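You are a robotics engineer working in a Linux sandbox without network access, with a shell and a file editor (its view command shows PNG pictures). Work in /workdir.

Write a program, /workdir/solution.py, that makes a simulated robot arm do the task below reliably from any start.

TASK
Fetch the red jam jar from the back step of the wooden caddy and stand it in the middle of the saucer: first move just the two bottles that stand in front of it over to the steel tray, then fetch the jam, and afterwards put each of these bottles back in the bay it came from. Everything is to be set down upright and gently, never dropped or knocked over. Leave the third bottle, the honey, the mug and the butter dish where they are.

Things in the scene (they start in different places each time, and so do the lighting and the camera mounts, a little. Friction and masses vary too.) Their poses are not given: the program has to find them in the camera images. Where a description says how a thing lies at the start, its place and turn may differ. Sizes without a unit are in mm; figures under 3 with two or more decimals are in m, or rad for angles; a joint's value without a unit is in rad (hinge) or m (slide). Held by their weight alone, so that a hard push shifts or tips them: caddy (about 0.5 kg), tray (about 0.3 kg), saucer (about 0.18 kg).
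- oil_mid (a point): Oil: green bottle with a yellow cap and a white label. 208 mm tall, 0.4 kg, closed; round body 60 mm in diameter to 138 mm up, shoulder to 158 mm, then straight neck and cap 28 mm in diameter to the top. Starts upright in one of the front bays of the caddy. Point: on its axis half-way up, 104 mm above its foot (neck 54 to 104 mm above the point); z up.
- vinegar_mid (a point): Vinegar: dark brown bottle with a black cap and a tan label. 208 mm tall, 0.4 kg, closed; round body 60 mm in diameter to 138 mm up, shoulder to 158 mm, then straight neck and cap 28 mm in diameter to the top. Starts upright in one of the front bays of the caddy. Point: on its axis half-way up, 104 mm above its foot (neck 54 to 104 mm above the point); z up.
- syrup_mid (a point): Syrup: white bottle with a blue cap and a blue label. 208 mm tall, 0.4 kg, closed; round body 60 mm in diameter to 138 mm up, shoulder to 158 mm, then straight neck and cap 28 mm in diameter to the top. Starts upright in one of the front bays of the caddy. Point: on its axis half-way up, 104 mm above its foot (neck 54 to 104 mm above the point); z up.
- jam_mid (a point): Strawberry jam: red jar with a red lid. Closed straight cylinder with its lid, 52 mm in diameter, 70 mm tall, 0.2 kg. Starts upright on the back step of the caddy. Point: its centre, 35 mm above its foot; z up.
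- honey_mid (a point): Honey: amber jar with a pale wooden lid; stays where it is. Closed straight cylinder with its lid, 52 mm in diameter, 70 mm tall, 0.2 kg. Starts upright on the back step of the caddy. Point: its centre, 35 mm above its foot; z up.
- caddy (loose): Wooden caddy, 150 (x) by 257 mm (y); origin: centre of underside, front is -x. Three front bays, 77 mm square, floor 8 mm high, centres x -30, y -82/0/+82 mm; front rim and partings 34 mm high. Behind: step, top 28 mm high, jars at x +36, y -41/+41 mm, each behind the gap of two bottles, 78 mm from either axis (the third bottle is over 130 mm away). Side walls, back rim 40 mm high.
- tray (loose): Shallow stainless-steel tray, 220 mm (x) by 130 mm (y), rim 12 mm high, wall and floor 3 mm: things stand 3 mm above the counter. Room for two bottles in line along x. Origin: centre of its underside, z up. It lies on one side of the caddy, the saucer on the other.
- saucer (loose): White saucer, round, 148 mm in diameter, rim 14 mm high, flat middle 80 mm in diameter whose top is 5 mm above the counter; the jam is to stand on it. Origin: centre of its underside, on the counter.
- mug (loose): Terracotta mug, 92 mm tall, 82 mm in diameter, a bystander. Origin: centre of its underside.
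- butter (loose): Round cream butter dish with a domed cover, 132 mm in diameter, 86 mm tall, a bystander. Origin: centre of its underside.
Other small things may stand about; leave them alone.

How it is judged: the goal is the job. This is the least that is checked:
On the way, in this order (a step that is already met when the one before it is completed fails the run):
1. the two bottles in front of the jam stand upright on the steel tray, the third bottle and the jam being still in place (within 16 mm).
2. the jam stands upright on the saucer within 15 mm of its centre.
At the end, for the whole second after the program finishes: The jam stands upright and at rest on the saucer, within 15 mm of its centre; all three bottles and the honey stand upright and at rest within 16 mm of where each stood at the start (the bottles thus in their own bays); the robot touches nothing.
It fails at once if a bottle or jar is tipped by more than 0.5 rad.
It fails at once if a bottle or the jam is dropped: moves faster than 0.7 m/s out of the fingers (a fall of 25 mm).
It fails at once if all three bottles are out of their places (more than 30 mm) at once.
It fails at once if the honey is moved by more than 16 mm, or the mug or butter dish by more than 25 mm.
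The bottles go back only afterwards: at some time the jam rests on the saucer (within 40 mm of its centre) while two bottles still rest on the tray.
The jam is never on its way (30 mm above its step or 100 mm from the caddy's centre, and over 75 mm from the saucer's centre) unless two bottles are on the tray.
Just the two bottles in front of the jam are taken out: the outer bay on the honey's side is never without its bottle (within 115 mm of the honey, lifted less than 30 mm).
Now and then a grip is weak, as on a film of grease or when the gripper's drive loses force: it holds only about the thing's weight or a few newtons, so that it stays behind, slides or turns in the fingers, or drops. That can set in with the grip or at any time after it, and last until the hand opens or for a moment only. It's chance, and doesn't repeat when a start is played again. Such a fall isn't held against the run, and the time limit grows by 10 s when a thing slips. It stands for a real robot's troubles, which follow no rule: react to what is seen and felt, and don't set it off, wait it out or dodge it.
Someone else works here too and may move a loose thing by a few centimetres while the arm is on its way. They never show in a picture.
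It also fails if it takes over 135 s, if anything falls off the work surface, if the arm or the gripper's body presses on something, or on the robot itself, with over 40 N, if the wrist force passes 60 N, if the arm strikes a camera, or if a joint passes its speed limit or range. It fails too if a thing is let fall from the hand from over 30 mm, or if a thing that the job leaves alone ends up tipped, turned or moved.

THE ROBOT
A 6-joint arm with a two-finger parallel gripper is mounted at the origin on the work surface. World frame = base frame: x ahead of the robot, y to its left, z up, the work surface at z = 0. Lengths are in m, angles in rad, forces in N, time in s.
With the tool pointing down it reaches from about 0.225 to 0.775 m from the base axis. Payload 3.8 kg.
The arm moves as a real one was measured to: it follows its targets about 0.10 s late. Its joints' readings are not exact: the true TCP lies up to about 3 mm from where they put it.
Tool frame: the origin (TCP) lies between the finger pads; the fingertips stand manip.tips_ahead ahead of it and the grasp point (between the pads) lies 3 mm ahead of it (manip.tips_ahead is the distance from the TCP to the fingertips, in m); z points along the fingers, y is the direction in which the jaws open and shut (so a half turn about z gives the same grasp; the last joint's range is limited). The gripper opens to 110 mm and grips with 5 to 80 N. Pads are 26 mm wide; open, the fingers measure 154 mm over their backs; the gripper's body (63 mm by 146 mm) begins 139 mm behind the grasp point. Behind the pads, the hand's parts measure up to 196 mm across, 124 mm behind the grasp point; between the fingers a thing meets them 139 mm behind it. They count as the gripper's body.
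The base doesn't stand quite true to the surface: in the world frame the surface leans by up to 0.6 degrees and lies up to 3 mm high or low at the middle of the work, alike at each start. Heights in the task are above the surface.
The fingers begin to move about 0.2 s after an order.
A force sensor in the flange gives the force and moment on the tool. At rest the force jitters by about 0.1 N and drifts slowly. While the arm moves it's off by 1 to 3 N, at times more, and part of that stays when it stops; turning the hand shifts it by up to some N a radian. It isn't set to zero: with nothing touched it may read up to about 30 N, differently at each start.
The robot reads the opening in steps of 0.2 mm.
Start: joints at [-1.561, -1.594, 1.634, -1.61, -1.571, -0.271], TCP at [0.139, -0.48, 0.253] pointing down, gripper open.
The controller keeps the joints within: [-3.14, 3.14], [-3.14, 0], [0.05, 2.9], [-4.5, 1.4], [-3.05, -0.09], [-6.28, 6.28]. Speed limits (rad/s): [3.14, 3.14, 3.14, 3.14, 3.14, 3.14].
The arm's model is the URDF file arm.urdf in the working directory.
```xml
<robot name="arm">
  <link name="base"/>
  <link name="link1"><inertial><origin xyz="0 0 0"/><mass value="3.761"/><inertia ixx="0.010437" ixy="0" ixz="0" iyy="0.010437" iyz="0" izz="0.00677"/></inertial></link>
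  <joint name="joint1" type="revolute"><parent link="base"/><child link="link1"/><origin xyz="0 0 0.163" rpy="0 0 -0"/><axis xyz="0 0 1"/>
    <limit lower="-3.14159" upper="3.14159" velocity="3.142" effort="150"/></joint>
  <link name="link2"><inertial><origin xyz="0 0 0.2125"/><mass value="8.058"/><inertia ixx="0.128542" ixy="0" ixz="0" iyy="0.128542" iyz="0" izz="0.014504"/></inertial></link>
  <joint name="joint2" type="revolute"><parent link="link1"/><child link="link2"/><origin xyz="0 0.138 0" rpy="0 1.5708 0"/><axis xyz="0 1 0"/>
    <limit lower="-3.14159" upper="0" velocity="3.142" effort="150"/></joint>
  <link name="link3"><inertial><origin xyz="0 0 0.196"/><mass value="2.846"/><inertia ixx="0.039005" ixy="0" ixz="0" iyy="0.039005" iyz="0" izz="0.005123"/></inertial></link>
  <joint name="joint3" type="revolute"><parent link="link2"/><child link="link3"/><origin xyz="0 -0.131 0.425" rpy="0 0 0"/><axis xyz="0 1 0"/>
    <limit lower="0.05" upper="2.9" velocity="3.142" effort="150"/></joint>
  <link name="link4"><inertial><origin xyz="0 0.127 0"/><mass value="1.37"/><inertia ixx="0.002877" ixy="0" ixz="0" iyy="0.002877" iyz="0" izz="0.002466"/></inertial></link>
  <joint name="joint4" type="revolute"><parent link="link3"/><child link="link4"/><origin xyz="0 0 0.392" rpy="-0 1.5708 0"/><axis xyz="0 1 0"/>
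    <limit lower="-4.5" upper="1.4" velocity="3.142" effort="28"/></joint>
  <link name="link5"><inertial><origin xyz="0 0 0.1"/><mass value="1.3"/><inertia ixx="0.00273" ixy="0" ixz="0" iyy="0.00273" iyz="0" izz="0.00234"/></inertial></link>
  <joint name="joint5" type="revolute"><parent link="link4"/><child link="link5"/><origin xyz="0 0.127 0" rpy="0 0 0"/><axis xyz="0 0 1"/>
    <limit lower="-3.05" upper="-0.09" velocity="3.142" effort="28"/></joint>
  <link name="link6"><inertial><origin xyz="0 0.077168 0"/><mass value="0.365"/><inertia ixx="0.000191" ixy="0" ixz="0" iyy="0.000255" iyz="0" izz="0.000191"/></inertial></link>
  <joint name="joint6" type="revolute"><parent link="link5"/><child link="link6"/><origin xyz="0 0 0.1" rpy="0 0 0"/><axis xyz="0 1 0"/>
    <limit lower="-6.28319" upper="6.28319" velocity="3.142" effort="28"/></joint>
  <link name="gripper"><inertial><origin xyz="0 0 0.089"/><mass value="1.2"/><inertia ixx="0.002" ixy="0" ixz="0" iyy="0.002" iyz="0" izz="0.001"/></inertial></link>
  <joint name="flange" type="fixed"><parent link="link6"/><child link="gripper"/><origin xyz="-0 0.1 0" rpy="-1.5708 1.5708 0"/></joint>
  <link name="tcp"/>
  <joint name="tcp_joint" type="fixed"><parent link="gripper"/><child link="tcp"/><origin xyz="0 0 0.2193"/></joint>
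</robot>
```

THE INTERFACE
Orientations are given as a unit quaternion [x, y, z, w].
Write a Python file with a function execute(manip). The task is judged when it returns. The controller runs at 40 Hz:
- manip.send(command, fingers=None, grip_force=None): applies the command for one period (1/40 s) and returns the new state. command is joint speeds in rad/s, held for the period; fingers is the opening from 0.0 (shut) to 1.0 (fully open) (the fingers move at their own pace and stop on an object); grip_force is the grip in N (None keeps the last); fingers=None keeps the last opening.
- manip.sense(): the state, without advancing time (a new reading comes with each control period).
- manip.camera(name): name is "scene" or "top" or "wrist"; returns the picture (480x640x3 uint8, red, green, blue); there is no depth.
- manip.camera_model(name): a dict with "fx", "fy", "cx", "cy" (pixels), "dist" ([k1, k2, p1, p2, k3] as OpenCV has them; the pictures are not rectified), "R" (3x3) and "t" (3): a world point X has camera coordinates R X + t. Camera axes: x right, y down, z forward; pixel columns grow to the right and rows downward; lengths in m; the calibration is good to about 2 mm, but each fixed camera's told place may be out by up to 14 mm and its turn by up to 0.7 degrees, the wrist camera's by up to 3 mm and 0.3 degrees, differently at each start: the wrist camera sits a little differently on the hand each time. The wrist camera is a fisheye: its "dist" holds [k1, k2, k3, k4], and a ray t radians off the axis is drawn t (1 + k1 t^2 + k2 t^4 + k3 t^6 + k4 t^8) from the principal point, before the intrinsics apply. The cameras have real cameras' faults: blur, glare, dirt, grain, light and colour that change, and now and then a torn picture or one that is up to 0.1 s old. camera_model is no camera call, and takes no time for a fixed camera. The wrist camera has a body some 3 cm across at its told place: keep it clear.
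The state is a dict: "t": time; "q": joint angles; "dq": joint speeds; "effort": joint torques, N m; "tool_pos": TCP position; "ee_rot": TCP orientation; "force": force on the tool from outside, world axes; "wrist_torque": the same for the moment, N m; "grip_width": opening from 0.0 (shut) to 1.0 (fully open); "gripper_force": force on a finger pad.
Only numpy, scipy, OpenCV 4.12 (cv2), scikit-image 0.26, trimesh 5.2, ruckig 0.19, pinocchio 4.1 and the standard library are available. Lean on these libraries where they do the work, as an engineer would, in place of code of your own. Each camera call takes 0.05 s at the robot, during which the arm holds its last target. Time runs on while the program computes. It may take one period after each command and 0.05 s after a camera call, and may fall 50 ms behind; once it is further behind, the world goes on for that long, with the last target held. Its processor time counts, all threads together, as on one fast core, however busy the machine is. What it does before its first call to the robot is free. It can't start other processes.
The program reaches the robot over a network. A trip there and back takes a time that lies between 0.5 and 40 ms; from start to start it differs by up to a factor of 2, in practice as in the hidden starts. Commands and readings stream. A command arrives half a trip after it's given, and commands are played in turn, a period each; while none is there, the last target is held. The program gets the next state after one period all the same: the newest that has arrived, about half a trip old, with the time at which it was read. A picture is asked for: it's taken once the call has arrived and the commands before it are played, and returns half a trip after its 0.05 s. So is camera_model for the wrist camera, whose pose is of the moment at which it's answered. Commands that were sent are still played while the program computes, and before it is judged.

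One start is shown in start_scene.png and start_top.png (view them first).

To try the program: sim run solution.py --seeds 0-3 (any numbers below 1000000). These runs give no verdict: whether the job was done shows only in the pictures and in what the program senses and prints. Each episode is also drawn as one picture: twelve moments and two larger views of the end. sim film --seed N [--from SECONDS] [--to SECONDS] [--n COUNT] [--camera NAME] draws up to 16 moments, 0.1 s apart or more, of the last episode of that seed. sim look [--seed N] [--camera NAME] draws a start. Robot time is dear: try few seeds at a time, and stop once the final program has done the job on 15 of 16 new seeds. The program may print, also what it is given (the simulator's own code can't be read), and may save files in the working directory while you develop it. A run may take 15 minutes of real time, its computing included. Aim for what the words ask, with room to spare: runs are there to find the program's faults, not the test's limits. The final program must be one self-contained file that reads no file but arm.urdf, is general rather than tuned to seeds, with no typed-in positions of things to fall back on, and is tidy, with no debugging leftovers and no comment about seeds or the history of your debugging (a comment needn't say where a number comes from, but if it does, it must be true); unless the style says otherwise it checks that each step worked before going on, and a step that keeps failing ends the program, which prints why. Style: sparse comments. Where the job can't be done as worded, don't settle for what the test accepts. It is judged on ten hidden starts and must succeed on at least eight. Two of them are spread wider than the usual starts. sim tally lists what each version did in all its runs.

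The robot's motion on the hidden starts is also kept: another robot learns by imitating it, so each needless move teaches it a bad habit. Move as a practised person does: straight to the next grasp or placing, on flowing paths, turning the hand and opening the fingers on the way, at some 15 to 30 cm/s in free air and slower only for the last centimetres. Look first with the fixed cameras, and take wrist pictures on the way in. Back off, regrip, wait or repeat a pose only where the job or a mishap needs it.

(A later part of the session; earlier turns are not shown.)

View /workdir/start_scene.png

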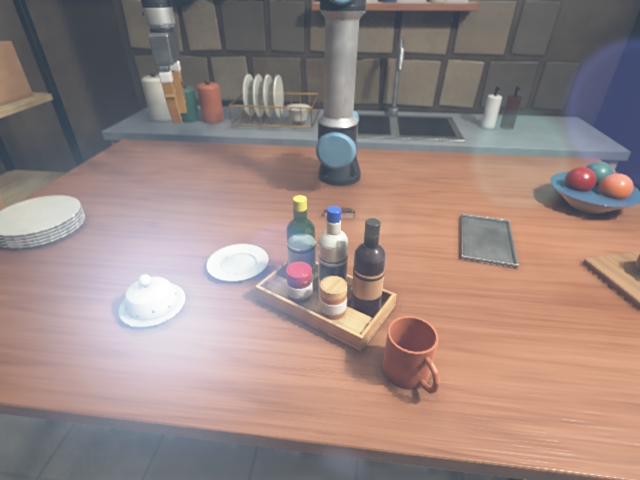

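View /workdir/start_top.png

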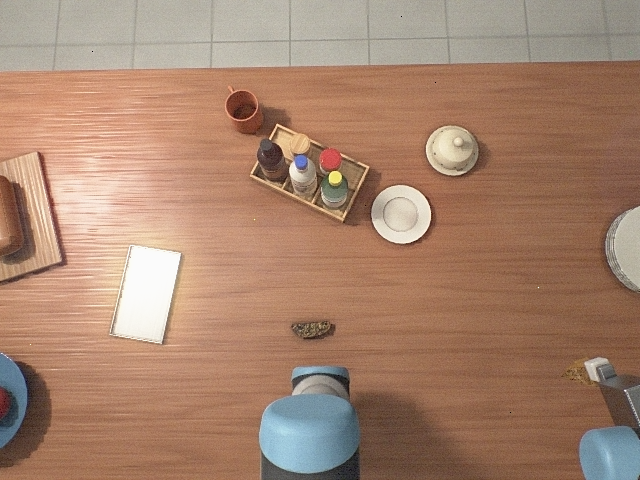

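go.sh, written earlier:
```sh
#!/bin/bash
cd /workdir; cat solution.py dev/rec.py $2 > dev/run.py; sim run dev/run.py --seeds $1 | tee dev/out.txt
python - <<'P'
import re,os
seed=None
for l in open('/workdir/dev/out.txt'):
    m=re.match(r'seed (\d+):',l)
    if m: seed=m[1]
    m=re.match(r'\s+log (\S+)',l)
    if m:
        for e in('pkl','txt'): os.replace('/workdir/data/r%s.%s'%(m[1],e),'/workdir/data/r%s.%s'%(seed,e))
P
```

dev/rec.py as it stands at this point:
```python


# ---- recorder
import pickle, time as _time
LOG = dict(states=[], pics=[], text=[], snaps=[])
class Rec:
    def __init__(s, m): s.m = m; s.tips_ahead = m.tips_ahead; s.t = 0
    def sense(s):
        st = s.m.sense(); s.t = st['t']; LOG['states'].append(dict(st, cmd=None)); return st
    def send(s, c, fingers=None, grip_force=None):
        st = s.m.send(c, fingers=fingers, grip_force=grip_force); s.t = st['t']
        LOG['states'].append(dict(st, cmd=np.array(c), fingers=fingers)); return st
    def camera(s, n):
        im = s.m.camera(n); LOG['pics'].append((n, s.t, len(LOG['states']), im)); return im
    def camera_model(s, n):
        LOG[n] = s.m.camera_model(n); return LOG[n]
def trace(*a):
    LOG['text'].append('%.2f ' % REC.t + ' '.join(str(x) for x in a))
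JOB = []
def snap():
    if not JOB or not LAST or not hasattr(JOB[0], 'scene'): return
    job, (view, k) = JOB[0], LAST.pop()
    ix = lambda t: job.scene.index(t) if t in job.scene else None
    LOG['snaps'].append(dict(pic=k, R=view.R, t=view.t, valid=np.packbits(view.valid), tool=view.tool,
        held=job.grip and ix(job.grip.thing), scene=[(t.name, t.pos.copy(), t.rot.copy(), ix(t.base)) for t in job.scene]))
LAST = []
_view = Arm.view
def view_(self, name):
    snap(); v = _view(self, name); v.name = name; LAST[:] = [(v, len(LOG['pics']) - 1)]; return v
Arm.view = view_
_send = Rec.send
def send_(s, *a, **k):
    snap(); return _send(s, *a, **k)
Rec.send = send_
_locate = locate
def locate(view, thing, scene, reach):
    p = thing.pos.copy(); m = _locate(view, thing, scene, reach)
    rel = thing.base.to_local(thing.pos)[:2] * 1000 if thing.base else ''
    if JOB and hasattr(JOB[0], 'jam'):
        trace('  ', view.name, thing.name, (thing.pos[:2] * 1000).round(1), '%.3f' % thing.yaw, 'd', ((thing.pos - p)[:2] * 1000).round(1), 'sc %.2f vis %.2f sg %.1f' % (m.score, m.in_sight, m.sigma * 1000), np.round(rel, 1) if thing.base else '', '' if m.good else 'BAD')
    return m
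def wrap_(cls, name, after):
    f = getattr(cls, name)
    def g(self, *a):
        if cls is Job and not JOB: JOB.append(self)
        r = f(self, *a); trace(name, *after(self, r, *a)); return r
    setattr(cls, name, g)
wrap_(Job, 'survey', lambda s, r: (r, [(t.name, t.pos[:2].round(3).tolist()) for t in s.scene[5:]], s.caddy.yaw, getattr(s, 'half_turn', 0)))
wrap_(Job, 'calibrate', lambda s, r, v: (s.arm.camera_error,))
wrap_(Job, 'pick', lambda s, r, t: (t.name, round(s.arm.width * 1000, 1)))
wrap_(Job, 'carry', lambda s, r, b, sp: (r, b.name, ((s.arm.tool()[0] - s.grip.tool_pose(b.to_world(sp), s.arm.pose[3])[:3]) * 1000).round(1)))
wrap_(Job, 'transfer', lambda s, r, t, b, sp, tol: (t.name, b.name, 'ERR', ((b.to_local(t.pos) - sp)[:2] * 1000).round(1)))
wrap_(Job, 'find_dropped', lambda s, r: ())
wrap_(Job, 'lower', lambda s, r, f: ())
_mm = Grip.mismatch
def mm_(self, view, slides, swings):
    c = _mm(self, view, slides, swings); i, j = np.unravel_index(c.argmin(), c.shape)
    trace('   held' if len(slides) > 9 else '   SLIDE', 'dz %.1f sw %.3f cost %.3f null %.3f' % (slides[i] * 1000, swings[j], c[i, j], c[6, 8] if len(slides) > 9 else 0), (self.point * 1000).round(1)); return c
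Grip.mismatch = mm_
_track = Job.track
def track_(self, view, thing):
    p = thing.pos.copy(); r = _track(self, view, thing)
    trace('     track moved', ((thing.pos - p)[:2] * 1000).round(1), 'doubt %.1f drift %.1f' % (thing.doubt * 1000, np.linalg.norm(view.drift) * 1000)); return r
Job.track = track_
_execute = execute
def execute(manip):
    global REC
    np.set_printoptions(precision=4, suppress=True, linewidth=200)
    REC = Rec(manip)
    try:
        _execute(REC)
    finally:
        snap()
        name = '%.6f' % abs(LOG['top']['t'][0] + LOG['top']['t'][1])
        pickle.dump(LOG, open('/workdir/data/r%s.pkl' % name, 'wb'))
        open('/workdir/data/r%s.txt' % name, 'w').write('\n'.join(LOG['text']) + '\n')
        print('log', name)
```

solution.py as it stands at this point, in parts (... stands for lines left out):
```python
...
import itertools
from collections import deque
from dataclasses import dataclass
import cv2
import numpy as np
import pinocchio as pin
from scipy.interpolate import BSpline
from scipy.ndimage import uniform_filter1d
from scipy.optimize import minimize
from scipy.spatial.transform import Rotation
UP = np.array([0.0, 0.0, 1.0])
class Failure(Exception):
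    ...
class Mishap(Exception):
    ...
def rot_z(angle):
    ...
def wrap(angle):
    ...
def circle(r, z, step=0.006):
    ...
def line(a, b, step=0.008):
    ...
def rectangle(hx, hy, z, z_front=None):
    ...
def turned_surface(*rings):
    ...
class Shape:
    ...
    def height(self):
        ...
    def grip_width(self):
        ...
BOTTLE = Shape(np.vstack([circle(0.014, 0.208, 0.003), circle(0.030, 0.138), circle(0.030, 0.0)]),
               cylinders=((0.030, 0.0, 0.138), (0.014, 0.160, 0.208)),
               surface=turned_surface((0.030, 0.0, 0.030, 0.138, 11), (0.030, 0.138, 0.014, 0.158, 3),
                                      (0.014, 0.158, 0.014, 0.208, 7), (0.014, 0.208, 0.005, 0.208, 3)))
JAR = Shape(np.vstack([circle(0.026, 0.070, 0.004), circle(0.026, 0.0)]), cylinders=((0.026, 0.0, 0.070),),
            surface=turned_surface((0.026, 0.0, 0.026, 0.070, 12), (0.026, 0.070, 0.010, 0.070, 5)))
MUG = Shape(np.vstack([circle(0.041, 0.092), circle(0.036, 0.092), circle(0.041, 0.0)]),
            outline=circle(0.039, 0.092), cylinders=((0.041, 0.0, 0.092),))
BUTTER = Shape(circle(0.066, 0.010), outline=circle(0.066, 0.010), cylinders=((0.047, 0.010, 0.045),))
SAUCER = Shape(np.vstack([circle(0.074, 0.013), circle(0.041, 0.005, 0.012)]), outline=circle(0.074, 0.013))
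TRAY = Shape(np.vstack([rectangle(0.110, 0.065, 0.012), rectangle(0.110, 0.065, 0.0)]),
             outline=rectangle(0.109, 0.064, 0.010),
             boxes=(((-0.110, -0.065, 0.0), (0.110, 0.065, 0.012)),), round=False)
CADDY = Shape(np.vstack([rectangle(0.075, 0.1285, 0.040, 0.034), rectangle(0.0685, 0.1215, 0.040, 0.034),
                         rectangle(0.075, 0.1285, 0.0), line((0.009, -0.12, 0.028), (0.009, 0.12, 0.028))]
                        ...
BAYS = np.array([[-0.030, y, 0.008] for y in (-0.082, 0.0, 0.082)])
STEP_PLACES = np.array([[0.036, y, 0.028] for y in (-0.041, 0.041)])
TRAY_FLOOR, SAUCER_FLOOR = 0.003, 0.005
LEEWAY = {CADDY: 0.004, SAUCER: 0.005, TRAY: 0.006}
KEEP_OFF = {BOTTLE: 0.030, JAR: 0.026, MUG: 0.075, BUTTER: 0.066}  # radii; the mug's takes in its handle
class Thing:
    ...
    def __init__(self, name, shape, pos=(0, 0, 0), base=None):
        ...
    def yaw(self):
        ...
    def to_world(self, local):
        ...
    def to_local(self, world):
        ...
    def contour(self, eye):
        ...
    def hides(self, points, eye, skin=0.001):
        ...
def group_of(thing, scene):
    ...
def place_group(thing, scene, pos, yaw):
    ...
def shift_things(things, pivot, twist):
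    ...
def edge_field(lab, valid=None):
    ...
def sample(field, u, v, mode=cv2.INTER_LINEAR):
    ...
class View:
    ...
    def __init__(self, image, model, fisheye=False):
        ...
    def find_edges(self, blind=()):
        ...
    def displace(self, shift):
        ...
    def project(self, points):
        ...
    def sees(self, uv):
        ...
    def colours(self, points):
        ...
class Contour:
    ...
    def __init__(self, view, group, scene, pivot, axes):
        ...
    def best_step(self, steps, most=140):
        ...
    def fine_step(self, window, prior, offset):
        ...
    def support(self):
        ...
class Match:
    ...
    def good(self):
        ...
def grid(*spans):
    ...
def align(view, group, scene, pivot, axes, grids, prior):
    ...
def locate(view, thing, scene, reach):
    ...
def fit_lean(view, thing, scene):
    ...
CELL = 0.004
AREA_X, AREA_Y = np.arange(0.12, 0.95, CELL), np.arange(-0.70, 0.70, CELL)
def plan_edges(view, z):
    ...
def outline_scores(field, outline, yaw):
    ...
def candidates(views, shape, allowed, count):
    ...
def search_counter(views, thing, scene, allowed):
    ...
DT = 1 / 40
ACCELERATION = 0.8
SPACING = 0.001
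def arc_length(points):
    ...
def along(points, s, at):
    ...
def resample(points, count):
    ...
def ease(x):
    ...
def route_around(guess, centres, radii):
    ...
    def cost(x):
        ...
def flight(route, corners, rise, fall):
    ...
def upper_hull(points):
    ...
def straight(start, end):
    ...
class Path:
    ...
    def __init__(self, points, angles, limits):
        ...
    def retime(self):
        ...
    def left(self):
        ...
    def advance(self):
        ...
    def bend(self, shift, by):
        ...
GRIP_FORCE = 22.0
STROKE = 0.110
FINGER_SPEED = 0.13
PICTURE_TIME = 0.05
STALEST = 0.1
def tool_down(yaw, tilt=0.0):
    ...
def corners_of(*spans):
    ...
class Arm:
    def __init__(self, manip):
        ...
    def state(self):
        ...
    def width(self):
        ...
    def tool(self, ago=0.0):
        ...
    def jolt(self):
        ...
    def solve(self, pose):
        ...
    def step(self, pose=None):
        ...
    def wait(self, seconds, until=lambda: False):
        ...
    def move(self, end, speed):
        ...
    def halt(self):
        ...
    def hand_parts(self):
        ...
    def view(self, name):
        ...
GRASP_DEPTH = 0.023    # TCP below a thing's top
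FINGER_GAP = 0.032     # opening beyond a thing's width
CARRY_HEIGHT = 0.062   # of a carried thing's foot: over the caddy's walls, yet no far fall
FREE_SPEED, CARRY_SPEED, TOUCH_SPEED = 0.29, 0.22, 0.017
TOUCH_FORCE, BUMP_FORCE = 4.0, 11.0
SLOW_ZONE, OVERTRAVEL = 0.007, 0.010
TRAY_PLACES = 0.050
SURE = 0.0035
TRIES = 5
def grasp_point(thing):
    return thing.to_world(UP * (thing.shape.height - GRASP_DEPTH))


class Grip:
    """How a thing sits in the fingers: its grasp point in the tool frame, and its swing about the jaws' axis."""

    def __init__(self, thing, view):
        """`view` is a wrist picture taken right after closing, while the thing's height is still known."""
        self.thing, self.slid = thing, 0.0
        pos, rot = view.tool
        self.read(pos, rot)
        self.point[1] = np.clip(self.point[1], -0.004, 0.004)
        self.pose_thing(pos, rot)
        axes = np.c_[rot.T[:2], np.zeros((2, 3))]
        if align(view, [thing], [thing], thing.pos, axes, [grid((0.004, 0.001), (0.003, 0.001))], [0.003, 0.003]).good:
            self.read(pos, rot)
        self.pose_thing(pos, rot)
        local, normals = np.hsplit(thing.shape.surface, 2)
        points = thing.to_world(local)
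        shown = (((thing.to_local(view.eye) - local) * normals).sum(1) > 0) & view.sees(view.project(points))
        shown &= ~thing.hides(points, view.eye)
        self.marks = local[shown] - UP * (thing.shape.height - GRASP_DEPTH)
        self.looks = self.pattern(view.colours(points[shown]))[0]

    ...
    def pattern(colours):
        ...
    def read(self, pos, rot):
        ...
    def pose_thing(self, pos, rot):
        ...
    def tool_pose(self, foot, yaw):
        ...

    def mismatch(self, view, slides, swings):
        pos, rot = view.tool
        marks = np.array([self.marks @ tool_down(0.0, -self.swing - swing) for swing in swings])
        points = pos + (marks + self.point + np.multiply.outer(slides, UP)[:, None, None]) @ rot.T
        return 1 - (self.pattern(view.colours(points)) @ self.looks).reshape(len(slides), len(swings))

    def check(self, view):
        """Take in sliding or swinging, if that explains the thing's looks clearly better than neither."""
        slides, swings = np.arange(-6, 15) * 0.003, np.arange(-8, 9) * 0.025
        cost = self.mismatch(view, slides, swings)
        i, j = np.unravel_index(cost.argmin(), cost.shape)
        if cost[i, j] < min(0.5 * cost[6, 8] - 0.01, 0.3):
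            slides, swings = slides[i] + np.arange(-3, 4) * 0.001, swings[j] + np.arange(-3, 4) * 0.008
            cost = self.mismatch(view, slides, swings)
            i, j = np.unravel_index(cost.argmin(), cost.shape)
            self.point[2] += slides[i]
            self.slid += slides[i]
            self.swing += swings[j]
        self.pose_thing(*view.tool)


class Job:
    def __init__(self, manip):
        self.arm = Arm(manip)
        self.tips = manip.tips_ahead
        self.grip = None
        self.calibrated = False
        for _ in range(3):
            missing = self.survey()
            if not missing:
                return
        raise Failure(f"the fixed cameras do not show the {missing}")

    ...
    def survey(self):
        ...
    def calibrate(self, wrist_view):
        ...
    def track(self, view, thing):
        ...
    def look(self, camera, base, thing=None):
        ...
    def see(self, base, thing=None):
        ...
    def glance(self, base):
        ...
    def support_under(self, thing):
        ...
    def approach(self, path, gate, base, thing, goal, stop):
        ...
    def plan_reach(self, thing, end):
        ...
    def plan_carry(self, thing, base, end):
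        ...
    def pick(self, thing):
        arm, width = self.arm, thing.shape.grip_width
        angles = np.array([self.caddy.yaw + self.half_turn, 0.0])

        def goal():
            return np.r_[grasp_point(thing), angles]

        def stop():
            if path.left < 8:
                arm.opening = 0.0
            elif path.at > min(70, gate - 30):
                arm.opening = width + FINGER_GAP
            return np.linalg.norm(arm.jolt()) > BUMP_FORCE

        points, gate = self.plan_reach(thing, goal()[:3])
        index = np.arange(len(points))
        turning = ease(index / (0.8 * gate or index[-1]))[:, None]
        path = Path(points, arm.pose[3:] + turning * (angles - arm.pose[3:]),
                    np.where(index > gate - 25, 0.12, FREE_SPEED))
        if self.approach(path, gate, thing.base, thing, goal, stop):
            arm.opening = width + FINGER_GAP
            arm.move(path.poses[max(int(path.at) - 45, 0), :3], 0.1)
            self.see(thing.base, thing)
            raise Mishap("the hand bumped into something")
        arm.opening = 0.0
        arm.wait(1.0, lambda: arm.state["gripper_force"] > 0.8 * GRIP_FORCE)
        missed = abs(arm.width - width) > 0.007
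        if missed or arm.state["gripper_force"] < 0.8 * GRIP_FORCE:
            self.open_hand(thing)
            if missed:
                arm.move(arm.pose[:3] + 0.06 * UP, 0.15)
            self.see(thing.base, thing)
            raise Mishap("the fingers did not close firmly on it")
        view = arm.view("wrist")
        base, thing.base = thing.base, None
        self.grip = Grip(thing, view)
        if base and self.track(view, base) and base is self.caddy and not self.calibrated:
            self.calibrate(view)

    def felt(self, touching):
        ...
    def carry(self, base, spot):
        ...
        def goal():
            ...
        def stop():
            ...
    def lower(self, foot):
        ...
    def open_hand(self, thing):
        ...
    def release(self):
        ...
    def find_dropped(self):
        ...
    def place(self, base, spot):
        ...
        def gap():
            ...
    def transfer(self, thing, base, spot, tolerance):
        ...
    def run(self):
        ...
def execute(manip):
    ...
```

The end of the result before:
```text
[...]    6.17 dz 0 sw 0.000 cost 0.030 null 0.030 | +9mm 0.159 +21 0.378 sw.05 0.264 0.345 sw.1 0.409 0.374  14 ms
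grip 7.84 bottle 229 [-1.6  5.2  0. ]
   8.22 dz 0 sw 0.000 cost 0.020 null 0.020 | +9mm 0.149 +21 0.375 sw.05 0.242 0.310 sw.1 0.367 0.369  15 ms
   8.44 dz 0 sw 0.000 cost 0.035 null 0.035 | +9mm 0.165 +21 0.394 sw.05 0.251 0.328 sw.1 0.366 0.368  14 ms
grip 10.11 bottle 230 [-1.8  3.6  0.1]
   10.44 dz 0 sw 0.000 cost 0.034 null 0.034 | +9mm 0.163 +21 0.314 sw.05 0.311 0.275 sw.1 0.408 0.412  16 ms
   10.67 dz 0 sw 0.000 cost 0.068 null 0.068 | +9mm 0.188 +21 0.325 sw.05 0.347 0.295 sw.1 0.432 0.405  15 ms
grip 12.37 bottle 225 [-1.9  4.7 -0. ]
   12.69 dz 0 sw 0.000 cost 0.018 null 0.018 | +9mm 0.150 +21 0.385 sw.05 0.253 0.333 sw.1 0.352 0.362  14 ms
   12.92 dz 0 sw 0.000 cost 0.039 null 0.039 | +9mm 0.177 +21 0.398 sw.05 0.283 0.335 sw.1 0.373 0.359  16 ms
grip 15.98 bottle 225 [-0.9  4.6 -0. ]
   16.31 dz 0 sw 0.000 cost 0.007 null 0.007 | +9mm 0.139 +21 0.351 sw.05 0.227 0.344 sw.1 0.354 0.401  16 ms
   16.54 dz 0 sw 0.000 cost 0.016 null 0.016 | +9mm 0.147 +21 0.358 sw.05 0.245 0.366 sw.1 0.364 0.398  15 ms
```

```bash
cd /workdir; cat > dev/ed.py <<'E'
s=open('/workdir/solution.py').read()
def rep(a,b):
    global s
    assert s.count(a)==1,(s.count(a),a)
    s=s.replace(a,b)
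def between(a,b,new):
    global s
    i=s.index(a); j=s.index(b,i); s=s[:i]+new+s[j:]
def save(): open('/workdir/solution.py','w').write(s)
E
cd dev; python - <<'E'
from ed import *
between("    def check(self, view):","class Job:",'''    def edge_support(self, view):
        self.pose_thing(*view.tool)
        return Contour(view, [self.thing], [self.thing], self.thing.pos, []).support()[0]

    def check(self, view):
        """Take in sliding or swinging, if that explains the thing's looks clearly better than neither."""
        slides, swings = np.arange(-6, 16) * 0.003, np.arange(-8, 9) * 0.025
        cost = self.mismatch(view, slides, swings)
        still, plumb = np.abs(slides).argmin(), np.abs(swings).argmin()
        i = cost[:, plumb].argmin()
        if abs(i - still) < 2 or cost[i, plumb] > 0.7 * cost[still, plumb] - 0.01:
            i = still
        self.shift(slides[i], 0.0)
        support = self.edge_support(view)
        k, j = np.unravel_index(cost.argmin(), cost.shape)
        if cost[k, j] < 0.65 * cost[i, plumb] - 0.01:
            self.shift(slides[k] - slides[i], swings[j])
            if self.edge_support(view) < support + 0.06:
                self.shift(slides[i] - slides[k], -swings[j])
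        self.pose_thing(*view.tool)

    def shift(self, slide, swing):
        self.point[2] += slide
        self.slid += slide
        self.swing += swing


''')
rep("def __init__(self, thing, view):","def __init__(self, thing, view, jaw_middle):")
rep("self.point[1] = np.clip(self.point[1], -0.004, 0.004)","self.point[1] = jaw_middle")
rep("(0.003, 0.001))], [0.003","(0.005, 0.001))], [0.003")
rep("        self.grip = Grip(thing, view)\n","        self.grip = Grip(thing, view, self.jaw_middle)\n        self.jaw_middle = np.clip((self.jaw_middle + self.grip.point[1]) / 2, -0.005, 0.005)\n")
rep("        self.calibrated = False\n","        self.calibrated = False\n        self.jaw_middle = 0.0  # where the wrist camera sees it, along the tool's y\n")
rep("return np.r_[grasp_point(thing), angles]","return np.r_[grasp_point(thing) - self.jaw_middle * tool_down(*angles)[:, 1], angles]")
save()
r=open('rec.py').read()
r=r.replace("_track = Job","""_check = Grip.check
def check_(self, view):
    a = self.slid, self.swing; _check(self, view)
    if abs(self.slid - a[0]) + abs(self.swing - a[1]) > 1e-6: trace('   SLID', self.slid, self.swing)
Grip.check = check_
_track = Job""")
open('rec.py','w').write(r)
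E
cd ..; cat > dev/sum.sh <<'E'
for s in "$@"; do echo "== $s"; grep -E "SLID|BAD|carry|ERR|lower|find_dropped|track moved \[ *-?([6-9]|[1-9][0-9])\.|track moved \[[^]]* -?([6-9]|[1-9][0-9])\." /workdir/data/r$s.txt; done
E
dev/go.sh 1-4; bash dev/sum.sh 1 2 3 4
```

```text
seed 1: ran (41.97 s, 2.45 s of it while the program computed)
  peaks (forces smoothed over 0.04 s; joint_speed as a share of its limit): {'wrist_N': 30.99, 'joint_speed': 0.37}
  printed:
    Moving the jam to the saucer: it slid in the fingers.
    Moving the bottle to the caddy: the fingers did not close firmly on it.
    Stopped: no camera shows the bottle any more.
    log 0.576318
seed 2: ran (37.57 s, 1.72 s of it while the program computed)
  peaks (forces smoothed over 0.04 s; joint_speed as a share of its limit): {'wrist_N': 8.98, 'joint_speed': 0.37}; upsets: ['tray was moved 19 mm at 7.7 s']
  printed:
    Done: the jam is on the saucer and the bottles are back in their bays.
    log 0.609265
seed 3: ran (44.99 s, 1.96 s of it while the program computed)
  peaks (forces smoothed over 0.04 s; joint_speed as a share of its limit): {'wrist_N': 9.26, 'joint_speed': 0.43}; upsets: ['tray was moved 25 mm at 7.3 s']
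  printed:
    Done: the jam is on the saucer and the bottles are back in their bays.
    log 0.531756
seed 4: ran (45.57 s, 2.38 s of it while the program computed)
  peaks (forces smoothed over 0.04 s; joint_speed as a share of its limit): {'wrist_N': 27.22, 'joint_speed': 0.38}
  printed:
    Moving the jam to the saucer: it slid in the fingers.
    Stopped: no camera shows the bottle any more.
    log 0.509539
seed 1 drawn, picture: /workdir/pics/film_30_1.png
seed 2 drawn, picture: /workdir/pics/film_30_2.png
seed 3 drawn, picture: /workdir/pics/film_30_3.png
seed 4 drawn, picture: /workdir/pics/film_30_4.png
4 run
== 1
3.64      track moved [ -1.3 -10.6] doubt 28.7 drift 28.7
5.34    wrist bottle [609.7  15.8] 0.017 d [0. 0.] sc 0.45 vis 0.17 sg 3.2 [-30. -82.] BAD
7.10      track moved [-7.5 13.7] doubt 21.8 drift 21.8
7.81      track moved [  0.2 -10.1] doubt 16.2 drift 16.2
8.11      track moved [ 1.5 -6.1] doubt 4.5 drift 4.5
8.93 carry touch tray [ 0.  -0.1 -1.8]
9.31 transfer bottle tray ERR [ 0.3 -0.2]
16.18 carry touch tray [-0.1 -0.  -1.9]
16.56 transfer bottle tray ERR [-0.2 -1.2]
20.43    SLID 0.009000000000000001 1.199971839669131e-05
20.45 carry sliding saucer [129.  430.7  36.6]
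21.40 lower
26.02 carry touch saucer [-0.   0.   1.6]
26.40 transfer jam saucer ERR [ 0.4 -1.4]
32.94    SLID -0.003 0.10000250912213943
33.99 carry bump caddy [ 0.9 -0.8 25.6]
34.35 lower
38.74    wrist bottle [612.5 -41.3] 0.000 d [0. 0.] sc 0.35 vis 0.95 sg 1.5 [ -29.2 -141.1] BAD
38.84    wrist bottle [614.2 -44.6] 0.002 d [0. 0.] sc 0.35 vis 0.95 sg 1.5 [ -29.2 -141.1] BAD
38.95    scene bottle [614.2 -44.6] 0.002 d [0. 0.] sc 0.10 vis 0.85 sg 5.2 [ -29.2 -141.1] BAD
39.05    top bottle [614.2 -44.6] 0.002 d [0. 0.] sc 0.23 vis 0.19 sg 6.1 [ -29.2 -141.1] BAD
39.10    wrist bottle [614.4 -44.5] 0.002 d [0. 0.] sc 0.35 vis 0.97 sg 1.5 [ -29.2 -141.1] BAD
39.96    wrist bottle [609.6 -52. ] 0.002 d [0. 0.] sc 0.32 vis 1.00 sg 1.7 [ -34.1 -148.4] BAD
40.07    wrist bottle [609.6 -52. ] 0.002 d [0. 0.] sc 0.32 vis 1.00 sg 1.6 [ -34.1 -148.4] BAD
40.17    scene bottle [609.6 -52. ] 0.002 d [0. 0.] sc 0.11 vis 0.91 sg 5.0 [ -34.1 -148.4] BAD
40.27    top bottle [609.6 -52. ] 0.002 d [0. 0.] sc 0.20 vis 0.56 sg 3.1 [ -34.1 -148.4] BAD
40.33    wrist bottle [609.6 -52. ] 0.002 d [0. 0.] sc 0.33 vis 1.00 sg 1.5 [ -34.1 -148.4] BAD
40.38    wrist bottle [609.6 -52. ] 0.002 d [0. 0.] sc 0.33 vis 1.00 sg 1.5 [ -34.1 -148.4] BAD
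40.48    scene bottle [609.6 -52. ] 0.002 d [0. 0.] sc 0.12 vis 0.91 sg 5.0 [ -34.1 -148.4] BAD
40.54    top bottle [609.6 -52. ] 0.002 d [0. 0.] sc 0.20 vis 0.56 sg 3.1 [ -34.1 -148.4] BAD
== 2
3.27      track moved [-5.7 -9.2] doubt 28.6 drift 28.6
4.90    wrist bottle [ 607.1 -139.1] -0.505 d [0. 0.] sc 0.33 vis 0.11 sg 11.4 [-30. -82.] BAD
8.29 carry touch tray [ 0.   0.  -1.9]
8.67      track moved [15.8 -9.3] doubt 0.0 drift 0.0
8.67 transfer bottle tray ERR [-20.    8.9]
15.09 carry touch tray [-0.1  0.  -2. ]
15.47 transfer bottle tray ERR [-0.1 -0.1]
21.22 carry touch saucer [ 0.1 -0.1  0.3]
21.60 transfer jam saucer ERR [-1.1 -3. ]
28.25 carry touch caddy [-0.   0.1  1.7]
28.62 transfer bottle caddy ERR [-0.8 -1.1]
35.11 carry touch caddy [-0.1  0.   1.6]
35.48 transfer bottle caddy ERR [-0.2  2.4]
== 3
5.20    wrist bottle [ 642.7 -199.9] 0.163 d [0. 0.] sc 0.27 vis 0.17 sg 6.3 [-30. -82.] BAD
7.70      track moved [-15.7  23.8] doubt 21.5 drift 21.5
9.46 carry touch tray [-0.1 -0.1 -2.7]
9.88 transfer bottle tray ERR [-0.6  1.2]
18.16 carry touch tray [-0.  -0.  -3.2]
18.57 transfer bottle tray ERR [-1.   1.7]
25.33 carry touch saucer [ 0.  -0.   0.3]
25.74 transfer jam saucer ERR [-0.7 -1.6]
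34.20 carry touch caddy [0.  0.1 2.7]
34.61 transfer bottle caddy ERR [0.1 2.6]
42.50 carry touch caddy [-0.   0.1  2.5]
42.92 transfer bottle caddy ERR [0.9 1.5]
== 4
3.04      track moved [ 9.6 -1.5] doubt 28.5 drift 28.5
8.47 carry touch tray [ 0.  -0.   0.9]
8.88 transfer bottle tray ERR [-0.2 -1.3]
15.84 carry touch tray [-0.   0.1  1.6]
16.25 transfer bottle tray ERR [-1.  -1.8]
20.02    SLID 0.012 -1.3907093182417345e-06
20.05 carry sliding saucer [ 216.1 -413.5   33.2]
20.88 lower
25.92 carry touch saucer [ 0.   0.1 -2.7]
26.33 transfer jam saucer ERR [-0.9 -3.7]
33.47    SLID -0.003 0.0750009884444414
34.02 carry bump caddy [ 0.2 -0.5 23.2]
34.56 lower
34.97    wrist bottle [569.5  73.3] 0.018 d [0. 0.] sc 0.36 vis 0.95 sg 1.1 [-28.8  -0.1] BAD
35.07    wrist bottle [568.9  73.8] 0.007 d [0. 0.] sc 0.35 vis 0.95 sg 1.2 [-28.8  -0.1] BAD
35.18    scene bottle [568.9  73.8] 0.007 d [0. 0.] sc 0.24 vis 0.80 sg 6.2 [-28.8  -0.1] BAD
35.29    top caddy [594.7  61.1] -0.462 d [0. 0.] sc 0.15 vis 0.77 sg 1.6  BAD
35.34 transfer bottle caddy ERR [-4.   7.6]
40.53    SLID 0.003 0.10000700461578228
42.69 carry None caddy [-0.3 -0.3 -8.9]
43.06 lower
43.47    wrist bottle [529.8   0.5] -0.000 d [0. 0.] sc 0.20 vis 0.85 sg 1.3 [-30.2 -82.6] BAD
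43.58    wrist bottle [520.8   6.1] -0.073 d [0. 0.] sc 0.25 vis 0.95 sg 1.3 [-30.2 -82.6] BAD
43.68    scene bottle [520.8   6.1] -0.073 d [0. 0.] sc 0.17 vis 0.60 sg 7.2 [-30.2 -82.6] BAD
43.74    top bottle [520.8   6.1] -0.073 d [0. 0.] sc 0.10 vis 0.64 sg 3.5 [-30.2 -82.6] BAD
43.80    wrist bottle [528.7   1.1] -0.016 d [0. 0.] sc 0.33 vis 0.85 sg 1.1 [-30.2 -82.6] BAD
43.90    wrist bottle [528.3   1.7] -0.021 d [0. 0.] sc 0.31 vis 0.85 sg 1.1 [-30.2 -82.6] BAD
44.03    scene bottle [528.3   1.7] -0.021 d [0. 0.] sc 0.19 vis 0.53 sg 7.5 [-30.2 -82.6] BAD
44.13    top bottle [528.3   1.7] -0.021 d [0. 0.] sc 0.39 vis 0.23 sg 4.9 [-30.2 -82.6] BAD
```

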